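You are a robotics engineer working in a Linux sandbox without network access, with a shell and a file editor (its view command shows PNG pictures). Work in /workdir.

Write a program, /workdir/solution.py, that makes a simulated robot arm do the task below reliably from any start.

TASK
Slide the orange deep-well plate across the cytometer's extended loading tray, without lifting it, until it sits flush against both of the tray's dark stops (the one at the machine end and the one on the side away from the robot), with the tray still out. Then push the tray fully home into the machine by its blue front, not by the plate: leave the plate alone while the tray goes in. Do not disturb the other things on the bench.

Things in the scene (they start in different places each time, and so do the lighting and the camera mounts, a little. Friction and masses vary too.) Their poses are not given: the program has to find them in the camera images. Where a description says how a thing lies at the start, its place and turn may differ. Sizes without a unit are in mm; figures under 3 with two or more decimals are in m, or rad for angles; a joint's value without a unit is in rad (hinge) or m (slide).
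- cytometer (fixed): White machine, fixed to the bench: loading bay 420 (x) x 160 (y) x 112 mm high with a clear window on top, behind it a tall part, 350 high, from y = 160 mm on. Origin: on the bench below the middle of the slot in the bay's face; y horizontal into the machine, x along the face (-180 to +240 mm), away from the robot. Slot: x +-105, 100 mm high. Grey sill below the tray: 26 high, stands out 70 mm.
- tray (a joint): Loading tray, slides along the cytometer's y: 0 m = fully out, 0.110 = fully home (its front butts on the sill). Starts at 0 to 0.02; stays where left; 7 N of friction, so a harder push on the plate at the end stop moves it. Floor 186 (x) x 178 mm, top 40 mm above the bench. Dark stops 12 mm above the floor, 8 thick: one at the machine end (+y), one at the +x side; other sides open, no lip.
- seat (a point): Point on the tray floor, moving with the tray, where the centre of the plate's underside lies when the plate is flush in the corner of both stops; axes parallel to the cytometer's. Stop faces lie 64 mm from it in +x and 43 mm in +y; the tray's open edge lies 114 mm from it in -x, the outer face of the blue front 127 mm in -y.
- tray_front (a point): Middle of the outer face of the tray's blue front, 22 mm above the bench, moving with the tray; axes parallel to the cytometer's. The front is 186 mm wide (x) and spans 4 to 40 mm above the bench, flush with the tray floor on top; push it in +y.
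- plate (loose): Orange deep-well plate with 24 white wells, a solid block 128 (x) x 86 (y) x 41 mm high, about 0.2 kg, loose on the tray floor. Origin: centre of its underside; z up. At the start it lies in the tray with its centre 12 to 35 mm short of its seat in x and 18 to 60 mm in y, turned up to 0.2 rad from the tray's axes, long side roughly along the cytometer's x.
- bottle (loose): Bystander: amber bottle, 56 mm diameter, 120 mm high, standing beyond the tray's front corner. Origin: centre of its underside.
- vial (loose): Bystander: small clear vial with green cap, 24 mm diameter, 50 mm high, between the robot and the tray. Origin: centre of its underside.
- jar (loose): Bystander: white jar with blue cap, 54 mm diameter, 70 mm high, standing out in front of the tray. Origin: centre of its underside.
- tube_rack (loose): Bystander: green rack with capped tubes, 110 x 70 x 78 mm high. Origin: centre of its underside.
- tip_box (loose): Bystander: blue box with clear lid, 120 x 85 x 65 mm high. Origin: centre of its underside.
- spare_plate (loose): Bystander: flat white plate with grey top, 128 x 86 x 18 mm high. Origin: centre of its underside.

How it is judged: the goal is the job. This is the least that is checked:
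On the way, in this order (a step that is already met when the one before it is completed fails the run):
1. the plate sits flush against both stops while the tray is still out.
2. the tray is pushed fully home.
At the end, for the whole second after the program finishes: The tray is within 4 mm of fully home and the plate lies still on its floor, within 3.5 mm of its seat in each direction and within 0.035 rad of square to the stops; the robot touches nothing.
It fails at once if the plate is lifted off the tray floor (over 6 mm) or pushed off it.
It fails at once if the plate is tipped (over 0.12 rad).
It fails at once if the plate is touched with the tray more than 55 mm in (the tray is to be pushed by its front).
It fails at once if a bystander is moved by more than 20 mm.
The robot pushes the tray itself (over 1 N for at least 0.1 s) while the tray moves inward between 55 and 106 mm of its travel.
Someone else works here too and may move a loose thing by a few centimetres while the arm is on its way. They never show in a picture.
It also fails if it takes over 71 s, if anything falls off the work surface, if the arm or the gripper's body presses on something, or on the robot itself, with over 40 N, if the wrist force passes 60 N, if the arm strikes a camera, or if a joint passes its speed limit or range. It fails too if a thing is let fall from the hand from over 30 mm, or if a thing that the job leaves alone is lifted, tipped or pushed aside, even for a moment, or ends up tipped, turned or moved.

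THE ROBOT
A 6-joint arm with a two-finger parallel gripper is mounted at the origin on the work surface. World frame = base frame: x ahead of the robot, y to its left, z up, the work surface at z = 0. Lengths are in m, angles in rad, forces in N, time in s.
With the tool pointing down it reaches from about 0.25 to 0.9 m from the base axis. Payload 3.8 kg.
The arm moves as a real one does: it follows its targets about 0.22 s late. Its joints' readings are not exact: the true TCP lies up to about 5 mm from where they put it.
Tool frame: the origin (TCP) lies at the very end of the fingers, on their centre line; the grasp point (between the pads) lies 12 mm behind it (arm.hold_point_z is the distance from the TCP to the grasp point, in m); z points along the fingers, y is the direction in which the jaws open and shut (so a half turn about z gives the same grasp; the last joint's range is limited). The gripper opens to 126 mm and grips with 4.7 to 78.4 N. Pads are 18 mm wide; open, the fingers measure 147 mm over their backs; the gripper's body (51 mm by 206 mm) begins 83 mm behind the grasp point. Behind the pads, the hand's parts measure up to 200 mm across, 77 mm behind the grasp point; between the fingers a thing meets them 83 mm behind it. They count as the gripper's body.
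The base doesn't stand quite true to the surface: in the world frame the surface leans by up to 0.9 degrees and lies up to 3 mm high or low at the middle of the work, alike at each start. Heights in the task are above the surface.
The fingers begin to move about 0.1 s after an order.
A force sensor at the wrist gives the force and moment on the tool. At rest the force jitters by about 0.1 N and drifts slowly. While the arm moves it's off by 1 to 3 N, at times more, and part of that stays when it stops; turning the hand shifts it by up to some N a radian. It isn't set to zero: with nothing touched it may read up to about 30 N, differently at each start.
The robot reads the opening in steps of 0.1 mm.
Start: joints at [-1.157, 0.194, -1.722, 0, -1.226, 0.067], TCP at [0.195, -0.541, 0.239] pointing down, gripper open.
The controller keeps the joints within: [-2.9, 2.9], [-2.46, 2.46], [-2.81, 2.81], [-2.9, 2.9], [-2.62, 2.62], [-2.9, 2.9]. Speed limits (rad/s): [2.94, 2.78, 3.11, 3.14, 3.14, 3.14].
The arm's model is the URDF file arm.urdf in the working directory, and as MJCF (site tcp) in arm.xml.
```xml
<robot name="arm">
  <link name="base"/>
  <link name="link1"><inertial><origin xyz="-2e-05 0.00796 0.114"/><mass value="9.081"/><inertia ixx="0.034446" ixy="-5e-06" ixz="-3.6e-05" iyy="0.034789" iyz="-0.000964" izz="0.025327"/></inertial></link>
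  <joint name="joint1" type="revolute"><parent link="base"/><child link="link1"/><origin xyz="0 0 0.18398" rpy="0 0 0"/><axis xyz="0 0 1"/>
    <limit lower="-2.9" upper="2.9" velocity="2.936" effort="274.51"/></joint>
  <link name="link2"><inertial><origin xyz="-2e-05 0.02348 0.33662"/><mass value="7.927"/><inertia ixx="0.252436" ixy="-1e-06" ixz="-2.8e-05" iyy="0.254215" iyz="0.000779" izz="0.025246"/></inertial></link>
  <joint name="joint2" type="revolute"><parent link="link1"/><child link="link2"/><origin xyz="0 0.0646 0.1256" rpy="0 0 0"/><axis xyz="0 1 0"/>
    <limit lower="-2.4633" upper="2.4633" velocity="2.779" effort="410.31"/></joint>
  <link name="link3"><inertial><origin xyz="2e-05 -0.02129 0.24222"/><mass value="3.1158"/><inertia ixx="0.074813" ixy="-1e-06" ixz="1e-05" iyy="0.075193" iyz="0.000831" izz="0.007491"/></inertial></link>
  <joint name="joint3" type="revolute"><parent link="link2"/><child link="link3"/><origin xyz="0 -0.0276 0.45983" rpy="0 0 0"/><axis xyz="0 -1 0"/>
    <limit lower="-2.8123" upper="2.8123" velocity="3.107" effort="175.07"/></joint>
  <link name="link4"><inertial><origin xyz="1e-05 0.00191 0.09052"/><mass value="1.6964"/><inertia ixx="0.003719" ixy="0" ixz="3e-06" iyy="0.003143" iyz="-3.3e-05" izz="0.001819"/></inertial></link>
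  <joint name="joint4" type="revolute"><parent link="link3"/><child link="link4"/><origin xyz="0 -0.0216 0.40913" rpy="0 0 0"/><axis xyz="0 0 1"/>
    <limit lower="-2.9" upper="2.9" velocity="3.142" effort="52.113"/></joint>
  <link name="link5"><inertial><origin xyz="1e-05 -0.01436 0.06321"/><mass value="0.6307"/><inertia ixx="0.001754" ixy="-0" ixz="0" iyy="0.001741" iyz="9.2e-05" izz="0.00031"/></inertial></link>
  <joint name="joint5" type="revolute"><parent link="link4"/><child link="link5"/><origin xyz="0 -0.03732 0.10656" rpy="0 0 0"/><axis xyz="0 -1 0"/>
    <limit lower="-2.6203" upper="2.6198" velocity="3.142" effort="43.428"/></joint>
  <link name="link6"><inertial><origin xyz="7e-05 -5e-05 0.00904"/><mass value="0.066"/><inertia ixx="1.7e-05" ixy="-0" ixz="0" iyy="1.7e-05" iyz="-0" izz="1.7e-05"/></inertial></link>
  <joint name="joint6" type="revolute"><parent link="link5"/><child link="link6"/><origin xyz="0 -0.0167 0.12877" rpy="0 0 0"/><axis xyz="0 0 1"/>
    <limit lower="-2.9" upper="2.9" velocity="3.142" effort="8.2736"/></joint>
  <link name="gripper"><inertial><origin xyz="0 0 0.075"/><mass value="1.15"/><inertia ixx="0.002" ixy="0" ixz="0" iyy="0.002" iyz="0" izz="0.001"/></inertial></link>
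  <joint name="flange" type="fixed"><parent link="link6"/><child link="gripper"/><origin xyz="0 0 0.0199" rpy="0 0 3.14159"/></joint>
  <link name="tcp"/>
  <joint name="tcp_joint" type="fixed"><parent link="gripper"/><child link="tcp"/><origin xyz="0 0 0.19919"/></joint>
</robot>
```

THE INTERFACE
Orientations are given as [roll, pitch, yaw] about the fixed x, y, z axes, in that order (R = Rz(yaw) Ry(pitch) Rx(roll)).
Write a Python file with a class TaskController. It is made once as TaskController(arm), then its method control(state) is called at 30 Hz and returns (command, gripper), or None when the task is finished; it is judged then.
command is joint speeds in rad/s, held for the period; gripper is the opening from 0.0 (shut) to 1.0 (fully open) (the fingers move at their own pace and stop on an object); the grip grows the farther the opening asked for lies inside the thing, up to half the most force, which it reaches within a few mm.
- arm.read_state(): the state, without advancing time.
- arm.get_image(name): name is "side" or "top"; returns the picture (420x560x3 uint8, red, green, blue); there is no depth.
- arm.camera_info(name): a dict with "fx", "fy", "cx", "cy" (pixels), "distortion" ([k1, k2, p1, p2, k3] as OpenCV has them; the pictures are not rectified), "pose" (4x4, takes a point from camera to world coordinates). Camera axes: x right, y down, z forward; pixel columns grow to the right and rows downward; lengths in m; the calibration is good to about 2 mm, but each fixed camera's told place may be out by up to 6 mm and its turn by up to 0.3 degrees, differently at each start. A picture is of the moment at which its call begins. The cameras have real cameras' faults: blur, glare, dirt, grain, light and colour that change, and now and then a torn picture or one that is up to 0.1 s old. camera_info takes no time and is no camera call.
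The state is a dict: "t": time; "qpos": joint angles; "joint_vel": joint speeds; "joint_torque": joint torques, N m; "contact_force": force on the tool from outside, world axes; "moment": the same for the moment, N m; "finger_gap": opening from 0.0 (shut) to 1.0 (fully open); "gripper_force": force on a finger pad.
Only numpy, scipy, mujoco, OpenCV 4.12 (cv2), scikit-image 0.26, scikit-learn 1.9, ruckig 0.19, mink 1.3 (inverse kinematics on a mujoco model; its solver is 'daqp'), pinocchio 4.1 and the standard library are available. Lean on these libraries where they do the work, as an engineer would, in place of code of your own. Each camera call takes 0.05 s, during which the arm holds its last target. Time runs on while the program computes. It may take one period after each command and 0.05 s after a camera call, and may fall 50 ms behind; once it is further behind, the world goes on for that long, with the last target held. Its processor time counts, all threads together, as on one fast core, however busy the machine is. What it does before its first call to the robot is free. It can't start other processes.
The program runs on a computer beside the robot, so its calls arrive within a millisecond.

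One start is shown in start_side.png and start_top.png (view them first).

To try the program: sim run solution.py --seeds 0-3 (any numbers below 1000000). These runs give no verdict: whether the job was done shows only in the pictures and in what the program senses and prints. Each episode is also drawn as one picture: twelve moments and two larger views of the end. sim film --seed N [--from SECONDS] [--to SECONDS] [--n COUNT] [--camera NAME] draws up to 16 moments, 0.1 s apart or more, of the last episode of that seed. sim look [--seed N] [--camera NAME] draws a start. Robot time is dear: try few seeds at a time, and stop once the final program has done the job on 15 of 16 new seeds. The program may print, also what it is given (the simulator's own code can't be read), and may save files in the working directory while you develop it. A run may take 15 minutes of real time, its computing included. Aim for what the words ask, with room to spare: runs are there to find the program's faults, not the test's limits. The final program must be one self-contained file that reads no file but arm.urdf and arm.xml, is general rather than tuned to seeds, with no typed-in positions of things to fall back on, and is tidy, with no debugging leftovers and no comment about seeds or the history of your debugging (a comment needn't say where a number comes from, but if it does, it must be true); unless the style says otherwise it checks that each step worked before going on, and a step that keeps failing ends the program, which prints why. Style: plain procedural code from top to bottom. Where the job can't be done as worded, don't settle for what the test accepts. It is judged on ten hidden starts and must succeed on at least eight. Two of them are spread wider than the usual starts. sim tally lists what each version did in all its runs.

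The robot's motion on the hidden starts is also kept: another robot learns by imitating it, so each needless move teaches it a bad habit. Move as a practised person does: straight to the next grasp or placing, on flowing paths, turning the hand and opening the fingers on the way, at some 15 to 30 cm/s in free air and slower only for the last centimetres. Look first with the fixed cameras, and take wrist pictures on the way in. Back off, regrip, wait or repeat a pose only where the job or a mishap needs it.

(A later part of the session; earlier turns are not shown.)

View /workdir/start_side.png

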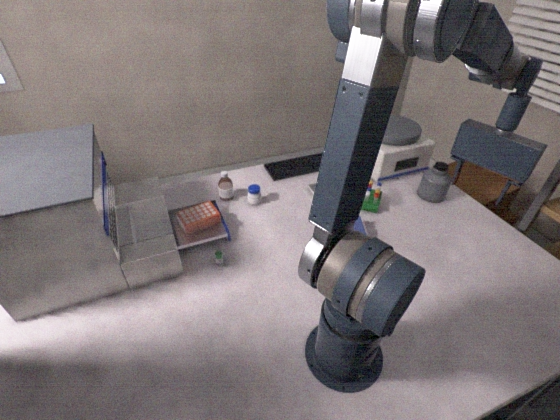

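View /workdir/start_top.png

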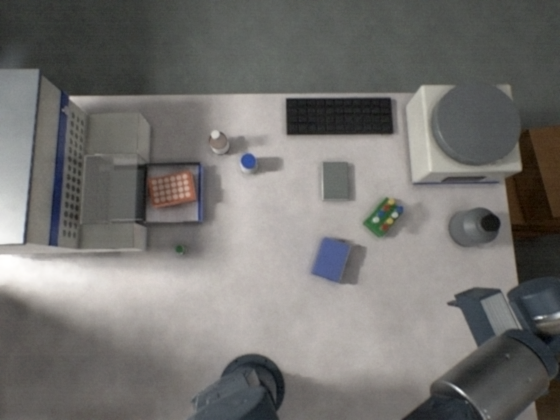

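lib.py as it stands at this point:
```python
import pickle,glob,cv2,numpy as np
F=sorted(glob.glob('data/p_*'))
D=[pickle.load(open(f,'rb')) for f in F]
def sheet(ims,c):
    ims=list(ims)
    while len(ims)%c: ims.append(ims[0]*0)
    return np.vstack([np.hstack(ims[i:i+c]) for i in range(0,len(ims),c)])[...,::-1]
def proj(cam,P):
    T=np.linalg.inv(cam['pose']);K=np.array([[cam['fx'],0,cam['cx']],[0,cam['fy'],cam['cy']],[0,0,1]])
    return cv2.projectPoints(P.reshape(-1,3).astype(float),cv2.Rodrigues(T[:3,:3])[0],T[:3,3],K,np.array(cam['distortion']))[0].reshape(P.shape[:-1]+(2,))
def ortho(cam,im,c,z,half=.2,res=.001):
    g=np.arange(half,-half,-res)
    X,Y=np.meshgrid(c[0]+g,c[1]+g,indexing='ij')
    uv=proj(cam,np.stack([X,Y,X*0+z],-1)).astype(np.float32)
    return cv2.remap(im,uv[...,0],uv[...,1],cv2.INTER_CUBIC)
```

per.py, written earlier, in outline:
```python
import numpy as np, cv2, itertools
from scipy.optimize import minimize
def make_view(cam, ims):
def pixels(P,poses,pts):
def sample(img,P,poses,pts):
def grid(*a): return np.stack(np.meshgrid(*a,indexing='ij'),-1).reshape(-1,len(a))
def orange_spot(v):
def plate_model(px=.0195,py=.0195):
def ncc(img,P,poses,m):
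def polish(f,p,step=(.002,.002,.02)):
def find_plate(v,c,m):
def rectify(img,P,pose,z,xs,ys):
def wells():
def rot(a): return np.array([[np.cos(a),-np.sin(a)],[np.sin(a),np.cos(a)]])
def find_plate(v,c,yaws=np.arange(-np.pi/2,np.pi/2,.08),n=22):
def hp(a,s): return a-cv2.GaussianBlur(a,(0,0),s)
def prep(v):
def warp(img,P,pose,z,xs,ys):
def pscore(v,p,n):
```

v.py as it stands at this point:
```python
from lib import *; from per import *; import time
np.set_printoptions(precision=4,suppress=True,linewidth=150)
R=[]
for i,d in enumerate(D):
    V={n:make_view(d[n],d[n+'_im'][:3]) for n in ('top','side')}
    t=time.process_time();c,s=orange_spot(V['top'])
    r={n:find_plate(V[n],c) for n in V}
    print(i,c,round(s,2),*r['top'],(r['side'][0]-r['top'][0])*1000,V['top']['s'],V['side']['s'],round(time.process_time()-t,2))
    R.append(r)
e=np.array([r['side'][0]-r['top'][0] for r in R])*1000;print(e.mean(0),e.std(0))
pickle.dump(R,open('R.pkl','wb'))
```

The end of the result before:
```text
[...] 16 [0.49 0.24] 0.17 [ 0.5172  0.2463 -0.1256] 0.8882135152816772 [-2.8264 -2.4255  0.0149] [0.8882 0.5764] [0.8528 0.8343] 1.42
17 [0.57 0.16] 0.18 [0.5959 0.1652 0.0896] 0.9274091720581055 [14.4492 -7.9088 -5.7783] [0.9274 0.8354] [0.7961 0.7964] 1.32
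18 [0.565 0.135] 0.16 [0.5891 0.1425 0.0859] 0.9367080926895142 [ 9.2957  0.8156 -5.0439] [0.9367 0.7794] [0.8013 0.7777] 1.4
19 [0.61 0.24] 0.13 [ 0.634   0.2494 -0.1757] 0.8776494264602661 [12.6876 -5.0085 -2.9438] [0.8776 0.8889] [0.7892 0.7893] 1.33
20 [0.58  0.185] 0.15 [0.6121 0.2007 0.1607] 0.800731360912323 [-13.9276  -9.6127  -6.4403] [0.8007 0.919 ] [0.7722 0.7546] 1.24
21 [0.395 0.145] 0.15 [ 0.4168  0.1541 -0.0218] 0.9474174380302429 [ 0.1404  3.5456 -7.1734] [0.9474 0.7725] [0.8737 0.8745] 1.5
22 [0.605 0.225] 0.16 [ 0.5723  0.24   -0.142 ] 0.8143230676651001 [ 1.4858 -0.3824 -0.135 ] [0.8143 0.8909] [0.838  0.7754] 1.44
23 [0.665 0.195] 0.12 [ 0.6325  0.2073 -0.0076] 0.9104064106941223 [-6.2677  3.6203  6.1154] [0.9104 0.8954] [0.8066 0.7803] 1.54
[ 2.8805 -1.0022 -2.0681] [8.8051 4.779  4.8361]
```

```bash
cd /workdir; cat > t.py <<'E'
from lib import *; from per import *; import time,timeit
d=D[0];v=make_view(d['top'],d['top_im'][:3]);prep(v)
T=lambda f:print(round(timeit.timeit(f,number=10)*100,2),'ms')
T(lambda:make_view(d['top'],d['top_im'][:3]));T(lambda:prep(v));T(lambda:orange_spot(v))
p=np.array([.53,.22,0]);n=24
xs=np.arange(-31-n,32+n)*CELL;ys=np.arange(-20-n,21+n)*CELL
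T(lambda:warp(v['dots'],v['P'],p,TOP,xs,ys));a=warp(v['dots'],v['P'],p,TOP,xs,ys)
for m in (cv2.TM_CCOEFF_NORMED,cv2.TM_CCORR):
  T(lambda:cv2.matchTemplate(a,WD,m))
T(lambda:pscore(v,p,0))
cv2.ipp.setUseIPP(False)
T(lambda:cv2.matchTemplate(a,WD,cv2.TM_CCOEFF_NORMED));T(lambda:pscore(v,p,0))
T(lambda:cv2.matchTemplate(a[::2,::2].copy(),WD[::2,::2].copy(),cv2.TM_CCOEFF_NORMED))
E
export OMP_NUM_THREADS=1 OPENBLAS_NUM_THREADS=1; python t.py
```

```text
32.78 ms
3.57 ms
4.81 ms
0.17 ms
4.51 ms
5.02 ms
5.14 ms
0.4 ms
0.3 ms
0.14 ms
```

```bash
cd /workdir; cat >> per.py <<'E'
cv2.ipp.setUseIPP(False)
def line(a,b,n): return np.linspace(a,b,n)/1000
def tray_pairs(name):
    # (dark points, bright points)
    bar=line([68,-118,49],[68,40,49],24); dx=np.array([.010,0,0]);dy=np.array([0,.010,0])
    end=line([-105,47,49],[55,47,49],16)
    tip=line([67,-120,50],[69,-120,50],4)
    dark=[bar,bar,end,tip];light=[bar+dx,bar-dx,end-dy,tip-dy*1.4]
    return np.vstack(dark),np.vstack(light)
def tscore(v,poses,m):
    g=v['grey']
    return np.tanh((sample(g,v['P'],poses,m[1])-sample(g,v['P'],poses,m[0]))/.6).mean(1)
def find_tray(v,plate):
    v['grey']=cv2.GaussianBlur(v['log'].mean(2),(0,0),.5)
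    m=tray_pairs('top');b=np.arctan2(plate[1],plate[0])
    off=grid(np.arange(-.012,.08,.004),np.arange(-.012,.1,.004))
    poses=np.vstack([np.c_[plate[:2]+off@rot(a).T,np.full(len(off),a)] for a in np.arange(b-1,b+.4,.035)])
    s=tscore(v,poses,(m[0][::2],m[1][::2]))
    return polish(lambda p:tscore(v,p,m),poses[s.argmax()])
E
cat > v2.py <<'E'
from lib import *; from per import *; import time
np.set_printoptions(precision=4,suppress=True,linewidth=150)
R=pickle.load(open('R.pkl','rb'));ims=[];A={'top':[],'side':[]}
for i,d in enumerate(D):
    V={n:make_view(d[n],d[n+'_im'][:3]) for n in ('top','side')}
    t=time.process_time();pl=R[i]['top'][0];p,s=find_tray(V['top'],pl)
    print(i,p,round(s,2),rot(-p[2])@(pl[:2]-p[:2])*1000,round(pl[2]-p[2],2),round(time.process_time()-t,2))
    xs=np.arange(.11,-.16,-.001);ys=np.arange(.1,-.17,-.001)
    o=rectify(V['top']['rgb'],V['top']['P'],p,.04,xs,ys);o=np.clip(o*150/np.median(o),0,255).astype(np.uint8)
    A['top'].append(o.copy())
    cv2.rectangle(o,(100-51,110-72),(227,224),(255,0,0),1);ims.append(o)
    q=p+np.r_[(R[i]['side'][0]-pl)[:2],0]
    o=rectify(V['side']['rgb'],V['side']['P'],q,.04,xs,ys);A['side'].append(np.clip(o*150/np.median(o),0,255))
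cv2.imwrite('a.png',sheet(ims,6))
M=[cv2.resize(np.mean(A[n],0),None,fx=3,fy=3).astype(np.uint8) for n in A]
for o in M:cv2.rectangle(o,(49*3,38*3),(227*3,224*3),(255,0,0),1)
cv2.imwrite('b.png',sheet(M,2))
E
export OMP_NUM_THREADS=1 OPENBLAS_NUM_THREADS=1; python v2.py
```

View /workdir/a.png

View /workdir/b.png

```text
0 [ 0.5499  0.2687 -0.1168] 0.69 [-14.681  -43.2989] 0.02 0.88
1 [0.5683 0.1945 0.1121] 0.57 [-19.1275 -27.0707] 0.02 0.09
2 [0.6037 0.1586 0.0195] 0.8 [-26.2856 -61.2806] -0.08 0.1
3 [ 0.6018  0.1897 -0.1067] 0.82 [-26.0594 -34.4353] 0.15 0.06
4 [ 0.6514  0.2228 -0.105 ] 0.7 [-24.1832 -12.356 ] -0.01 0.08
5 [ 0.6734  0.2078 -0.0651] 0.7 [-24.5001 -31.4008] -0.17 0.05
6 [ 0.6756  0.2203 -0.0373] 0.76 [-21.5922 -44.2889] 0.09 0.11
7 [ 0.5015  0.226  -0.062 ] 0.8 [-28.4545 -38.404 ] 1.29 0.06
8 [0.6909 0.2126 0.0596] 0.84 [-26.6869 -48.4762] -0.15 0.09
9 [0.5333 0.182  0.0386] 0.7 [-13.193  -34.5047] -0.16 0.07
10 [ 0.5755  0.1471 -0.0959] 0.73 [-32.3853 -34.9169] -0.02 0.12
11 [ 0.5145  0.2117 -0.0968] 0.71 [-27.8092 -31.5494] 0.18 0.66
12 [ 0.6331  0.179  -0.1125] 0.5 [-26.677  -49.5612] -0.37 0.07
13 [ 0.5222  0.3041 -0.0874] 0.65 [-32.66   -11.0065] -0.01 0.07
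14 [0.5312 0.1753 0.0832] 0.69 [-20.5282 -33.8535] -0.01 0.25
15 [ 0.4743  0.2937 -0.0723] 0.71 [-32.1967 -31.025 ] -0.15 0.09
16 [ 0.5513  0.2767 -0.1162] 0.73 [-30.3908 -34.1174] -0.01 0.06
17 [ 0.6317  0.2254 -0.0315] 0.83 [-33.8707 -61.3156] 0.12 0.09
18 [0.6222 0.1879 0.0077] 0.69 [-33.4476 -45.0651] 0.08 0.33
19 [ 0.6558  0.2755 -0.1031] 0.72 [-18.9857 -28.2176] -0.07 0.06
20 [ 0.6395  0.2207 -0.1089] 0.79 [-25.0963 -22.8202] 0.27 0.07
21 [ 0.4522  0.2087 -0.1142] 0.69 [-29.0014 -58.2797] 0.09 0.08
22 [0.585  0.2675 0.0249] 0.71 [-13.3374 -27.1253] -0.17 0.07
23 [ 0.6531  0.2535 -0.1124] 0.65 [-15.3604 -48.2659] 0.1 0.08
```

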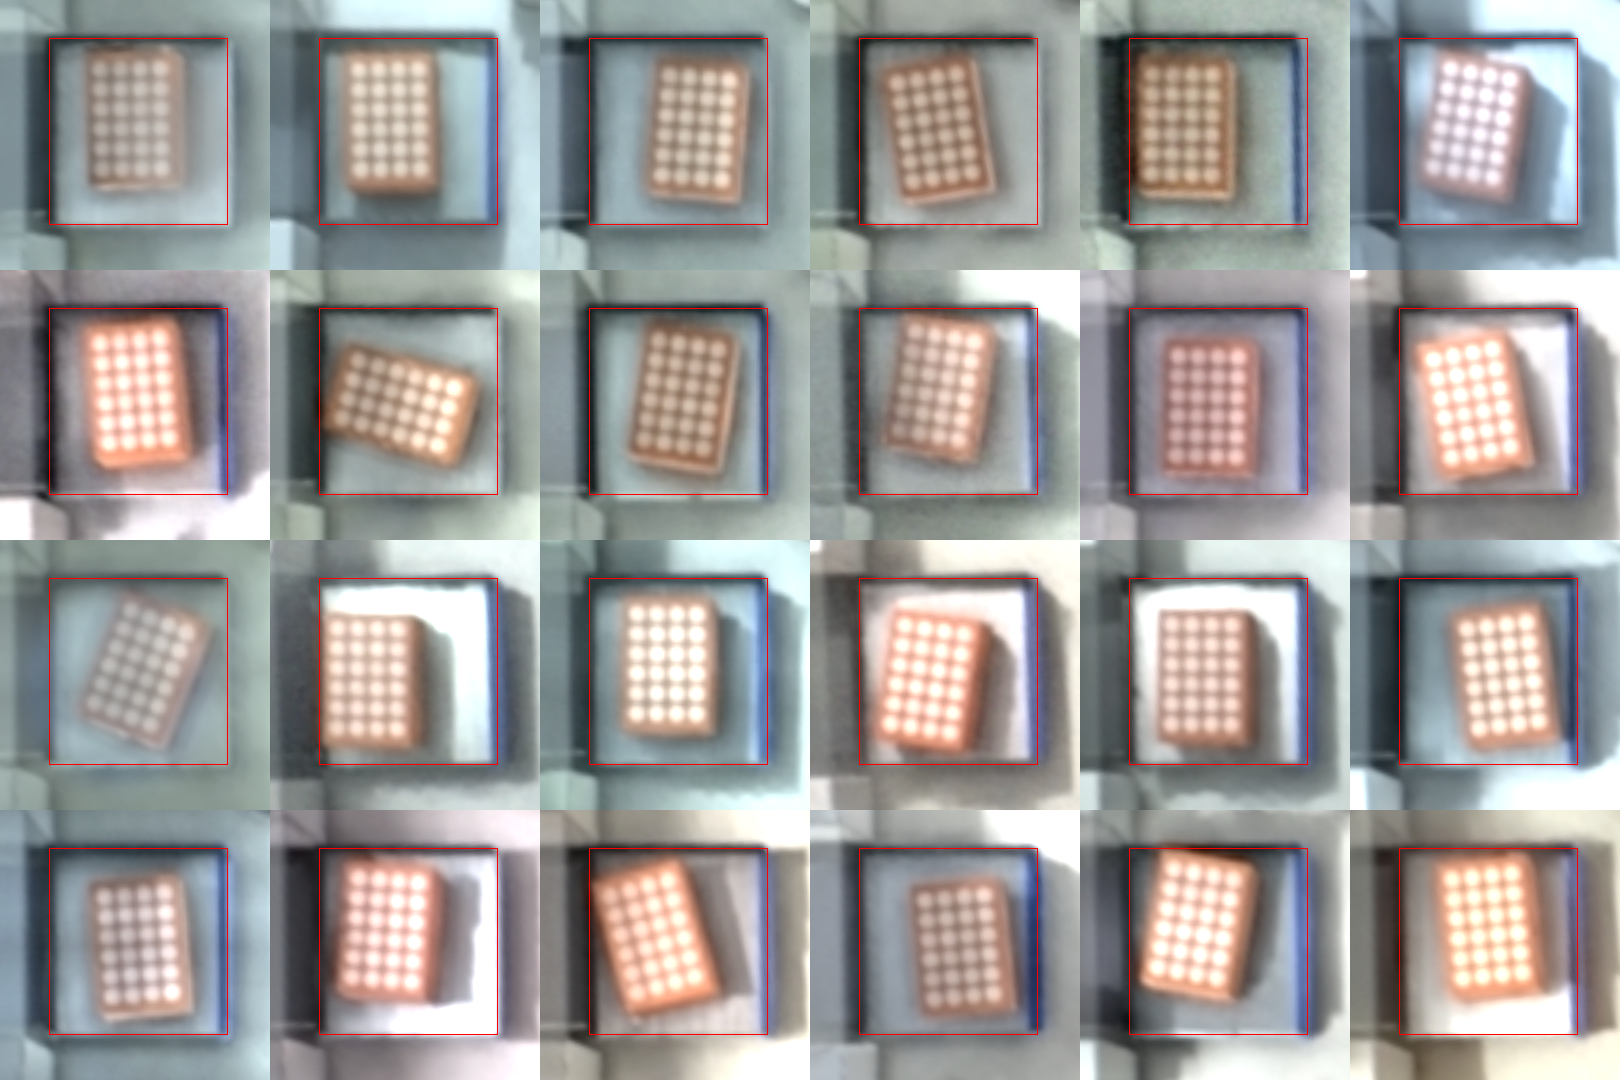

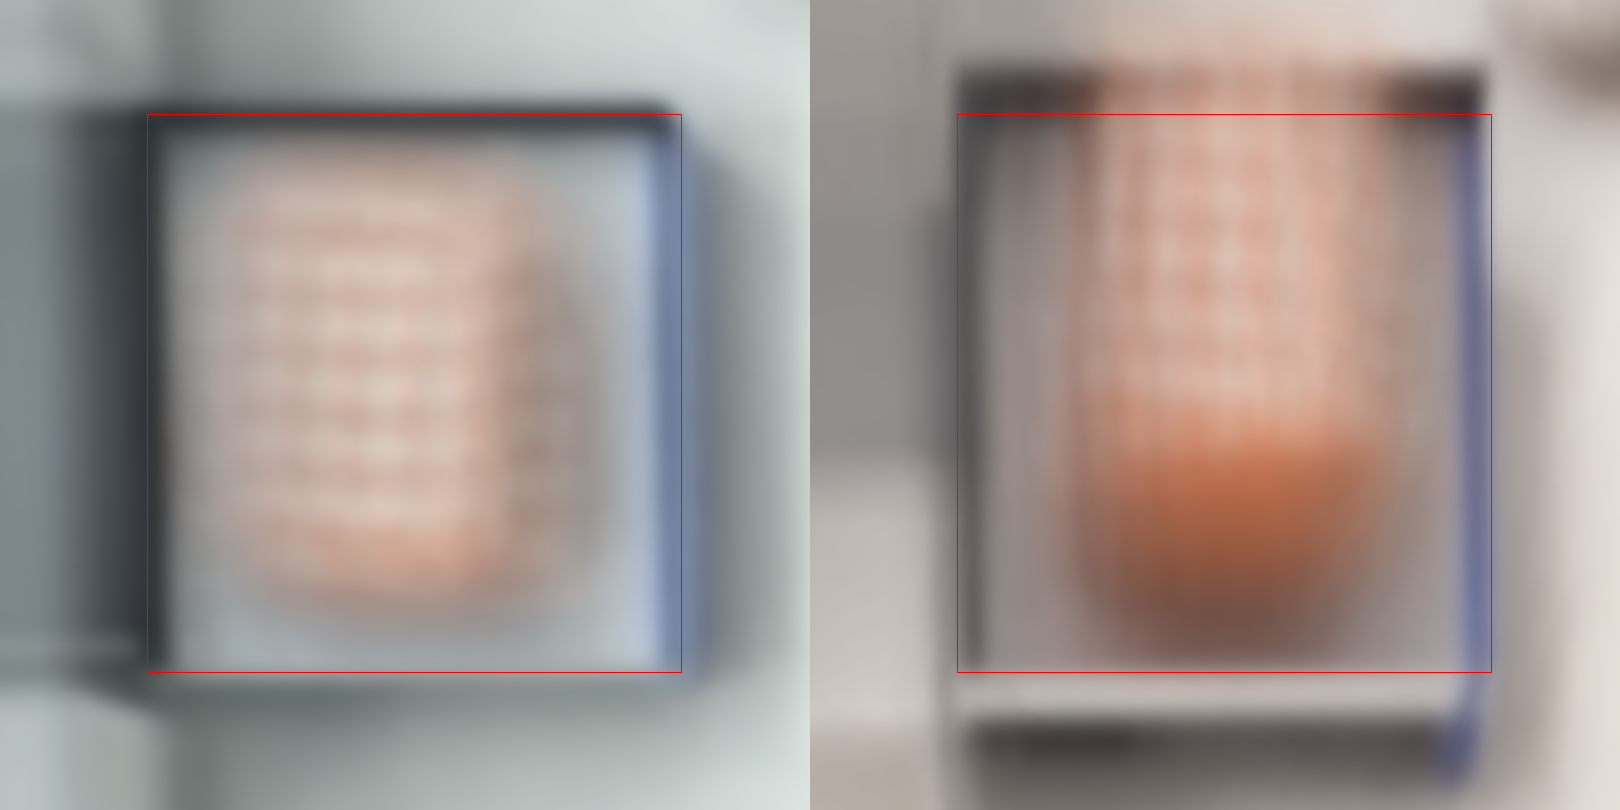

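```bash
cd /workdir; (cat per.py; cat <<'E'
import mujoco, mink, ruckig, pickle, time
from types import SimpleNamespace as NS
DT=1/30
def tool(p):
    y=np.array([np.cos(p[3]),np.sin(p[3]),0]);z=np.array([0,0,-1.])
    return mink.SE3.from_rotation_and_translation(mink.SO3.from_matrix(np.c_[np.cross(y,z),y,z]),p[:3])
def fk(b,q):
    b.fk.update(q);T=b.fk.get_transform_frame_to_world('tcp','site').as_matrix()
    return np.r_[T[:3,3],np.arctan2(T[1,1],T[0,1])]
def tick(b):
    b.otg.update(b.inp,b.out);b.out.pass_to_input(b.inp)
    b.task.set_target(tool(np.array(b.inp.current_position)))
    q0=b.cfg.q
    for _ in range(2): b.cfg.integrate_inplace(mink.solve_ik(b.cfg,[b.task],DT,'daqp',damping=1e-8),DT)
    s=b.state
    b.log.append(np.r_[s['t'],b.inp.current_position,fk(b,s['qpos']),s['contact_force'],s['moment'],s['gripper_force'],s['finger_gap'],b.cfg.q,s['qpos'],s['joint_torque']])
    yield (b.cfg.q-q0)/DT,b.gap/.126
def move(b,goal,speed,blend=1e-5,until=None,cams=0):
    d=np.abs(goal[:3]-b.inp.current_position[:3])
    b.inp.target_position=goal
    b.inp.max_velocity=[*(speed*np.maximum(d/max(np.linalg.norm(d),1e-6),.3)),1.2]
    k=0
    while np.linalg.norm((goal-b.inp.current_position)*[1,1,1,.1])>blend:
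        if until and until(): return True
        k+=1
        if cams and k%cams==0: snap(b)
        yield from tick(b)
def wait(b,t):
    for _ in range(int(t/DT)): yield from tick(b)
def stop(b): b.inp.target_position=b.inp.current_position
def snap(b): b.pics.append((b.state['t'],fk(b,b.state['qpos']),b.arm.get_image('top'),b.arm.get_image('side')))
def job(b):
    arm=b.arm
    cams={n:arm.camera_info(n) for n in ('top','side')};b.cams=cams
    snap(b)
    v=make_view(cams['top'],[arm.get_image('top') for _ in range(3)])
    pl,_=find_plate(v,orange_spot(v)[0]);tr,_=find_tray(v,pl)
    b.tr=tr;b.pl=pl
    R=rot(tr[2]);rel=R.T@(pl[:2]-tr[:2]);print(tr,rel,pl[2]-tr[2],arm.read_state()['t'])
    b.cfg.update(b.state['qpos']);p=fk(b,b.state['qpos']);print(p)
    b.inp.current_position=p;b.inp.max_acceleration=[.6,.6,.6,3];b.inp.max_jerk=[4,4,4,20];b.inp.synchronization=ruckig.Synchronization.Phase
    A=np.array([.008,-.043]);B=np.array([-.064,.004]);u=(A-B)/np.linalg.norm(A-B);b.gap=np.linalg.norm(A-B)
    off=(A+B)/2-.009*np.array([-u[1],u[0]]);yaw=tr[2]+np.arctan2(u[1],u[0]);yaw+=np.pi*np.round((p[3]-yaw)/np.pi)
    H=lambda c,z:np.r_[tr[:2]+R@(c+off),z,yaw]
    F=lambda:R.T@(b.state['contact_force']-f0)[:2]
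    c=rel-.016
    yield from move(b,H(c,.13),.28,.03,cams=20);snap(b)
    yield from move(b,H(c,.053),.12);yield from wait(b,.8);f0=b.state['contact_force'];snap(b)
    yield from move(b,H(np.array([-.012,-.012]),.053),.04,.003)
    yield from move(b,H(np.array([-.012,.014]),.053),.008,until=lambda:F()[1]<-5);stop(b)
    yield from wait(b,1);snap(b)
    g=np.array(b.inp.current_position);g[:2]+=R@[0,-.0015]
    yield from move(b,g,.02);g[:2]+=R@[.028,0]
    yield from move(b,g,.008,until=lambda:F()[0]<-6);stop(b)
    yield from wait(b,1);snap(b)
    g=np.array(b.inp.current_position);g[:2]+=R@[-.01,-.01]
    yield from move(b,g,.05,.003)
    g[:2]=tr[:2]+R@[-.03,-.165];g[2]=.075
    g[:2]=tr[:2]+R@[-.045,-.19];g[2]=.06
    yield from move(b,g,.15);snap(b)
    b.gap=.04;g[:2]=tr[:2]+R@[-.03,-.16];g[3]+=.58
    yield from move(b,g,.15);g[2]=.022
    yield from move(b,g,.1);yield from wait(b,.6);f0=b.state['contact_force'];snap(b)
    g[:2]+=R@[0,.1];yield from move(b,g,.06,until=lambda:F()[1]<-16)
    g[:2]+=R@[0,.045];yield from move(b,g,.012,until=lambda:F()[1]<-16);stop(b)
    yield from wait(b,.8)
    g=np.array(b.inp.current_position);g[:2]+=R@[0,-.02];yield from move(b,g,.1);g[2]=.12;yield from move(b,g,.15);yield from wait(b,.4);snap(b)
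    pickle.dump(dict(log=np.array(b.log),pics=b.pics,tr=tr,pl=pl,cams=cams),open('exp.pkl','wb'))
class TaskController:
    def __init__(s,arm):
        m=mujoco.MjModel.from_xml_path('arm.xml')
        s.b=NS(arm=arm,cfg=mink.Configuration(m),fk=mink.Configuration(m),task=mink.FrameTask('tcp','site',1,1),otg=ruckig.Ruckig(4,DT),inp=ruckig.InputParameter(4),out=ruckig.OutputParameter(4),log=[],pics=[],gap=.126)
        s.g=job(s.b)
    def control(s,state):
        s.b.state=state
        return next(s.g,None)
E
) > exp.py; sim run exp.py --seeds 3 --film; ls pics; python -c "import matplotlib; print(matplotlib.__version__)"
```

```text
seed 3: ran (27.78 s, 0.4 s of it while the program computed)
  peaks (forces smoothed over 0.04 s; joint_speed as a share of its limit): {'wrist_N': 30.08, 'joint_speed': 0.31}
  printed:
    [0.60367406 0.15856535 0.01955115] [-0.02630768 -0.06128672] -0.076173939494548 0.65
    [ 0.19514446 -0.54003756  0.23740297 -2.79480171]
seed 3 drawn, picture: /workdir/pics/film_25_3.png
1 run
film_25_3.png
Traceback (most recent call last):
  File "<string>", line 1, in <module>
    import matplotlib; print(matplotlib.__version__)
    ^^^^^^^^^^^^^^^^^
ModuleNotFoundError: No module named 'matplotlib'
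```

```bash
cd /workdir; cat > pl.py <<'E'
import cv2,numpy as np
def plot(t,rows,fn,W=1700,H=190):
    im=np.full((H*len(rows),W,3),255,np.uint8)
    for k,(name,Y) in enumerate(rows):
        Y=np.asarray(Y).reshape(len(t),-1);lo,hi=Y.min(),Y.max()+1e-9
        X=lambda t_:60+(t_-t[0])/(t[-1]-t[0])*(W-70);y=lambda v:k*H+H-10-(v-lo)/(hi-lo)*(H-25)
        for s in range(int(t[0])+1,int(t[-1])+1):cv2.line(im,(int(X(s)),k*H),(int(X(s)),k*H+H),(225,)*3);cv2.putText(im,str(s),(int(X(s)),k*H+H-1),0,.35,0)
        for v in np.linspace(lo,hi,5):cv2.line(im,(60,int(y(v))),(W,int(y(v))),(225,)*3);cv2.putText(im,'%.2f'%v,(0,int(y(v))),0,.4,0)
        for j in range(Y.shape[1]):cv2.polylines(im,[np.c_[X(t),y(Y[:,j])].astype(np.int32)],False,[(0,0,255),(0,150,0),(255,0,0),(0,0,0),(200,0,200),(0,200,200)][j],1,cv2.LINE_AA)
        cv2.putText(im,name,(70,k*H+14),0,.5,0)
    cv2.imwrite(fn,im)
E
cat > v.py <<'E'
from lib import *;from pl import *;from per import rot
e=pickle.load(open('exp.pkl','rb'));L=e['log'];t=L[:,0];R=rot(e['tr'][2])
f=L[:,9:12]-L[0,9:12];f[:,:2]=f[:,:2]@R
c=np.c_[(L[:,1:3]-e['tr'][:2])@R,L[:,3]]*1000;m=np.c_[(L[:,5:7]-e['tr'][:2])@R,L[:,7]]*1000
plot(t,[('pos',np.clip(np.c_[c,m],-200,200)),('cmd-meas',np.clip(c-m,-10,10)),('force',np.clip(f,-12,12)),('moment',L[:,12:15]-L[0,12:15]),('gripF',L[:,15]),('gap',np.clip(L[:,16]*126-86,-2,2)),('qerr',np.clip(L[:,17:23]-L[:,23:29],-.005,.005))],'a.png')
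ims=[]
for p in e['pics']:
    for n,im in zip(('top','side'),p[2:]):
        uv=proj(e['cams'][n],np.array([[*e['pl'][:2],.06]]))[0].astype(int)
        o=cv2.resize(im[uv[1]-70:uv[1]+70,uv[0]-70:uv[0]+70],None,fx=2,fy=2,interpolation=cv2.INTER_CUBIC);cv2.putText(o,'%.1f'%p[0],(5,20),0,.6,(255,0,0),2);ims.append(o)
cv2.imwrite('b.png',sheet(ims,6))
E
python v.py
```

View /workdir/a.png

View /workdir/b.png

View /workdir/pics/film_25_3.png

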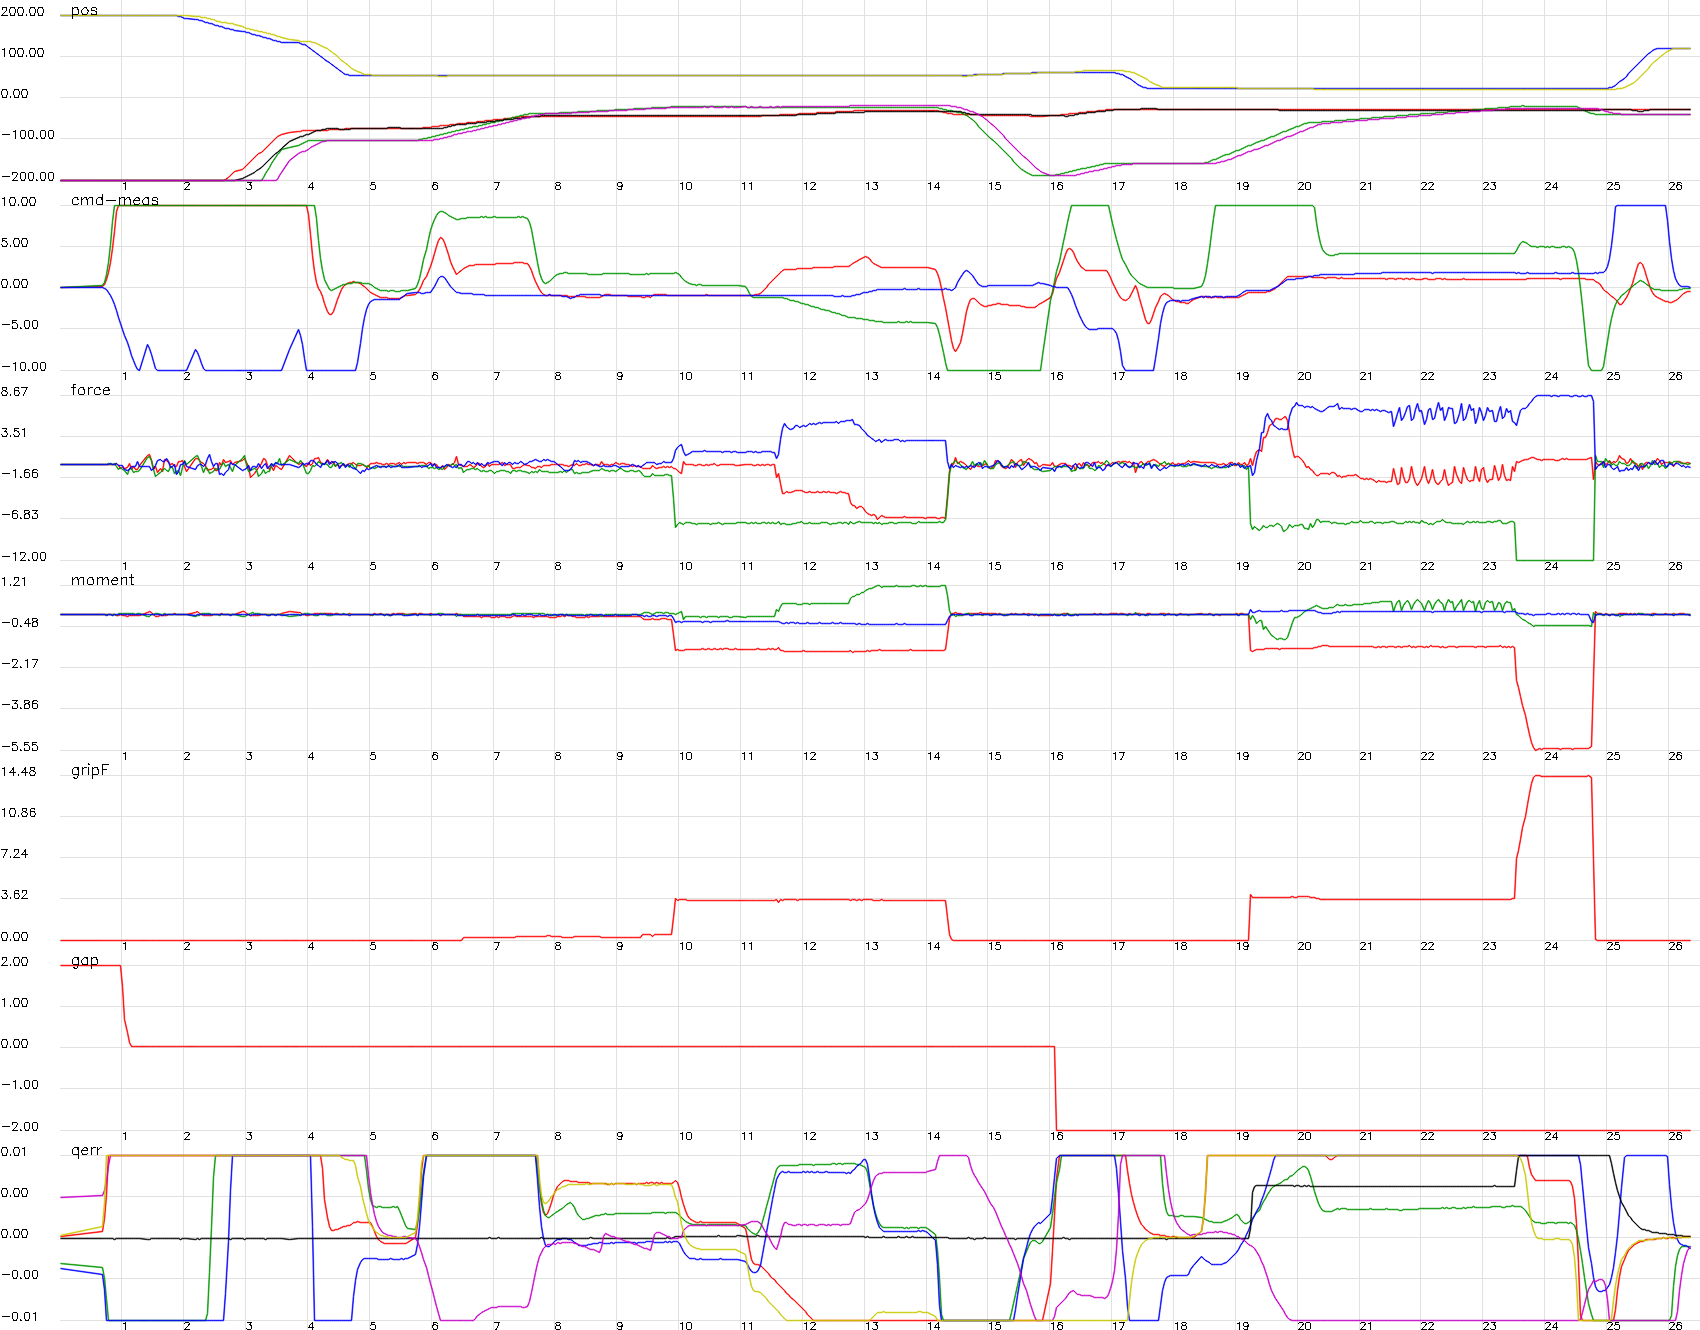

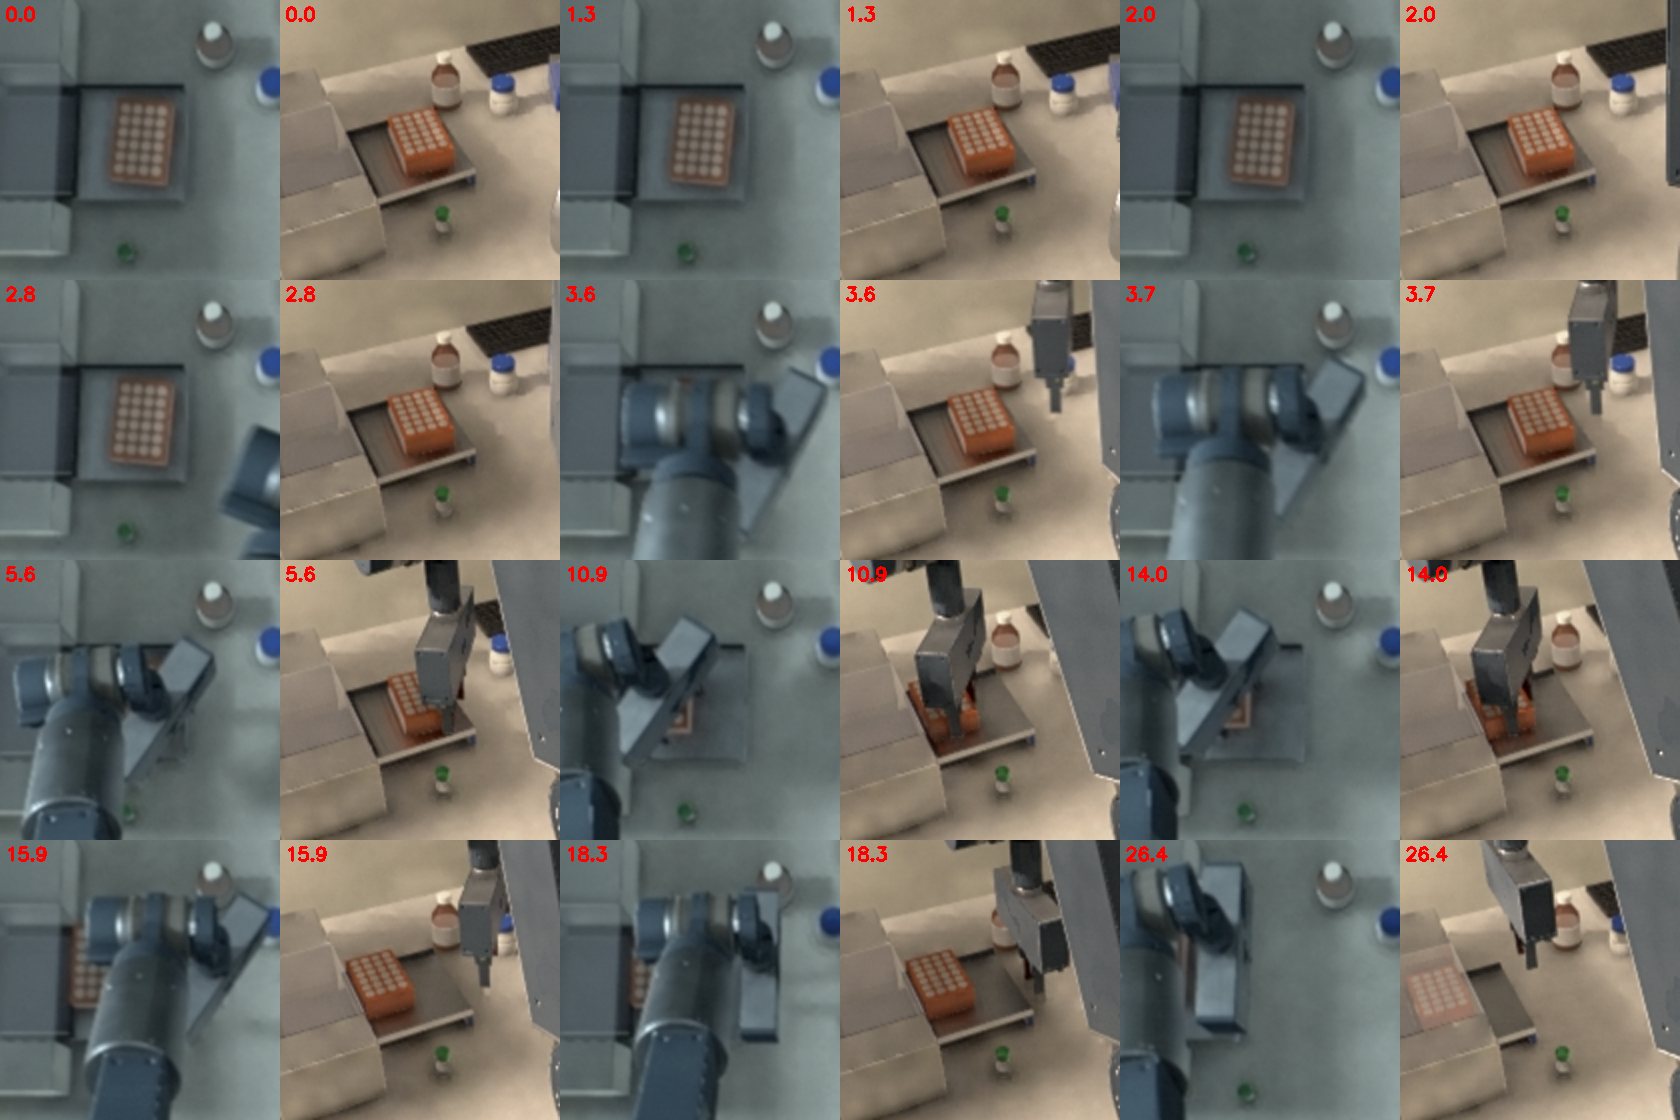

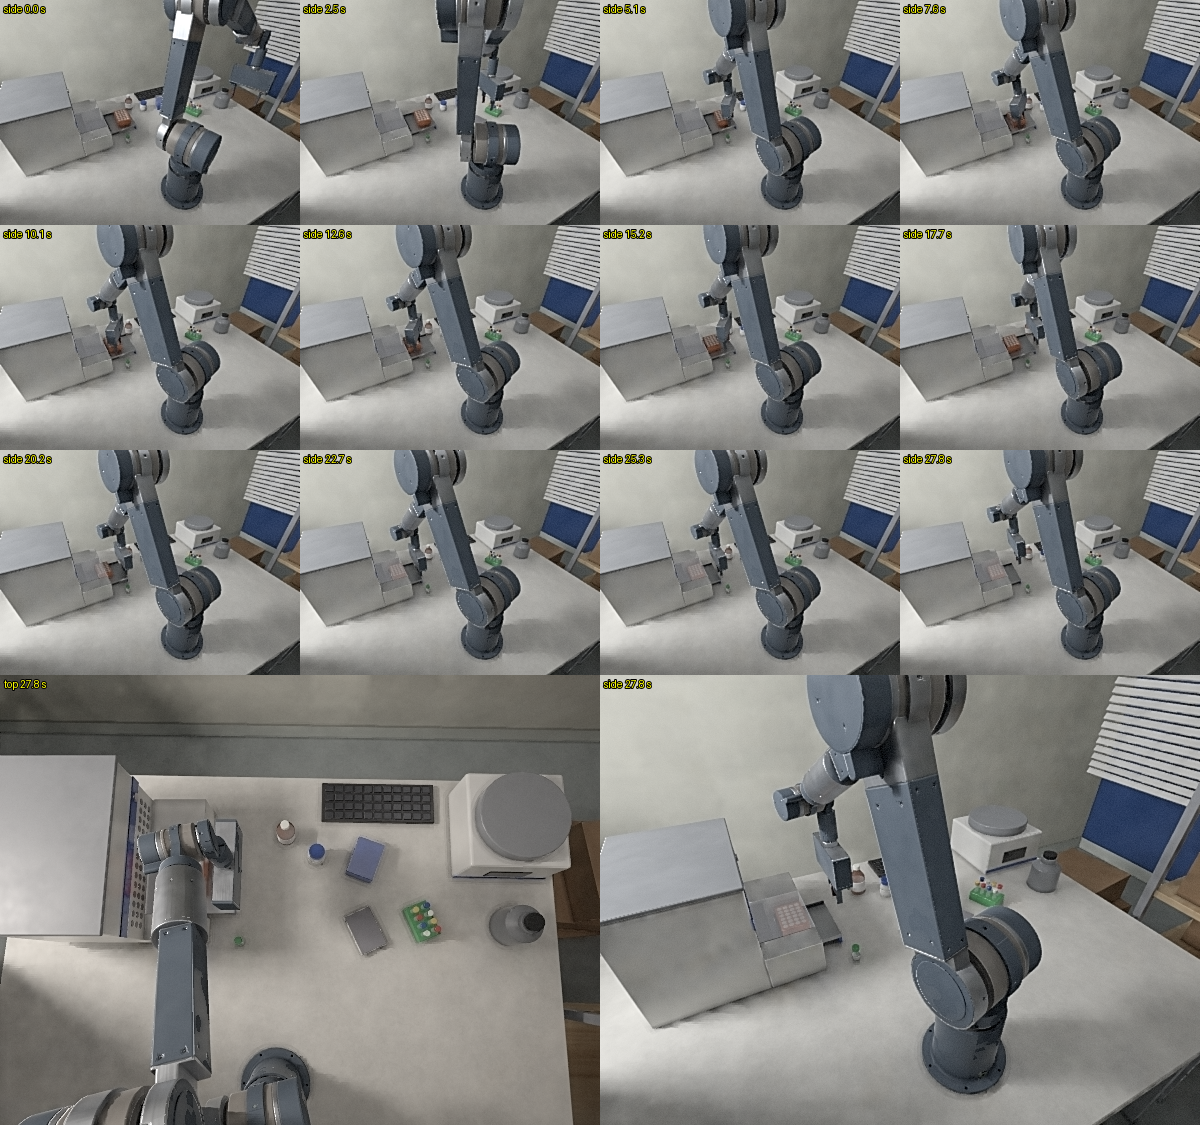

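```bash
cd /workdir; cat > v.py <<'E'
from lib import *;from pl import *;from per import rot
e=pickle.load(open('exp.pkl','rb'));L=e['log'];t=L[:,0]
k=(t>4.5)&(t<19.5)
rows=[]
for j in (0,1,2,4):
    r=L[np.searchsorted(t,10.5),23+j]
    rows.append(('q%d'%(j+1),np.clip(np.c_[L[k,17+j]-r,L[k,23+j]-r],-.03,.03)*1000))
    rows.append(('tau',L[k,29+j]))
plot(t[k],rows,'a.png',H=160)
for j in range(6):
    print(j,[round(1000*np.std(np.interp(t-d,t,L[:,17+j])-L[:,23+j]),1) for d in (.1,.15,.18,.2,.22,.25,.3)])
E
python v.py
```

View /workdir/a.png

```text
0 [np.float64(23.8), np.float64(16.4), np.float64(12.1), np.float64(9.4), np.float64(6.8), np.float64(4.2), np.float64(7.7)]
1 [np.float64(12.3), np.float64(8.8), np.float64(6.7), np.float64(5.4), np.float64(4.2), np.float64(3.0), np.float64(3.9)]
2 [np.float64(12.0), np.float64(8.8), np.float64(6.9), np.float64(5.8), np.float64(4.9), np.float64(3.9), np.float64(4.4)]
3 [np.float64(2.3), np.float64(2.3), np.float64(2.3), np.float64(2.3), np.float64(2.3), np.float64(2.3), np.float64(2.3)]
4 [np.float64(10.1), np.float64(7.3), np.float64(5.8), np.float64(4.9), np.float64(4.2), np.float64(3.7), np.float64(4.8)]
5 [np.float64(40.4), np.float64(27.1), np.float64(19.3), np.float64(14.4), np.float64(9.9), np.float64(6.7), np.float64(15.5)]
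```

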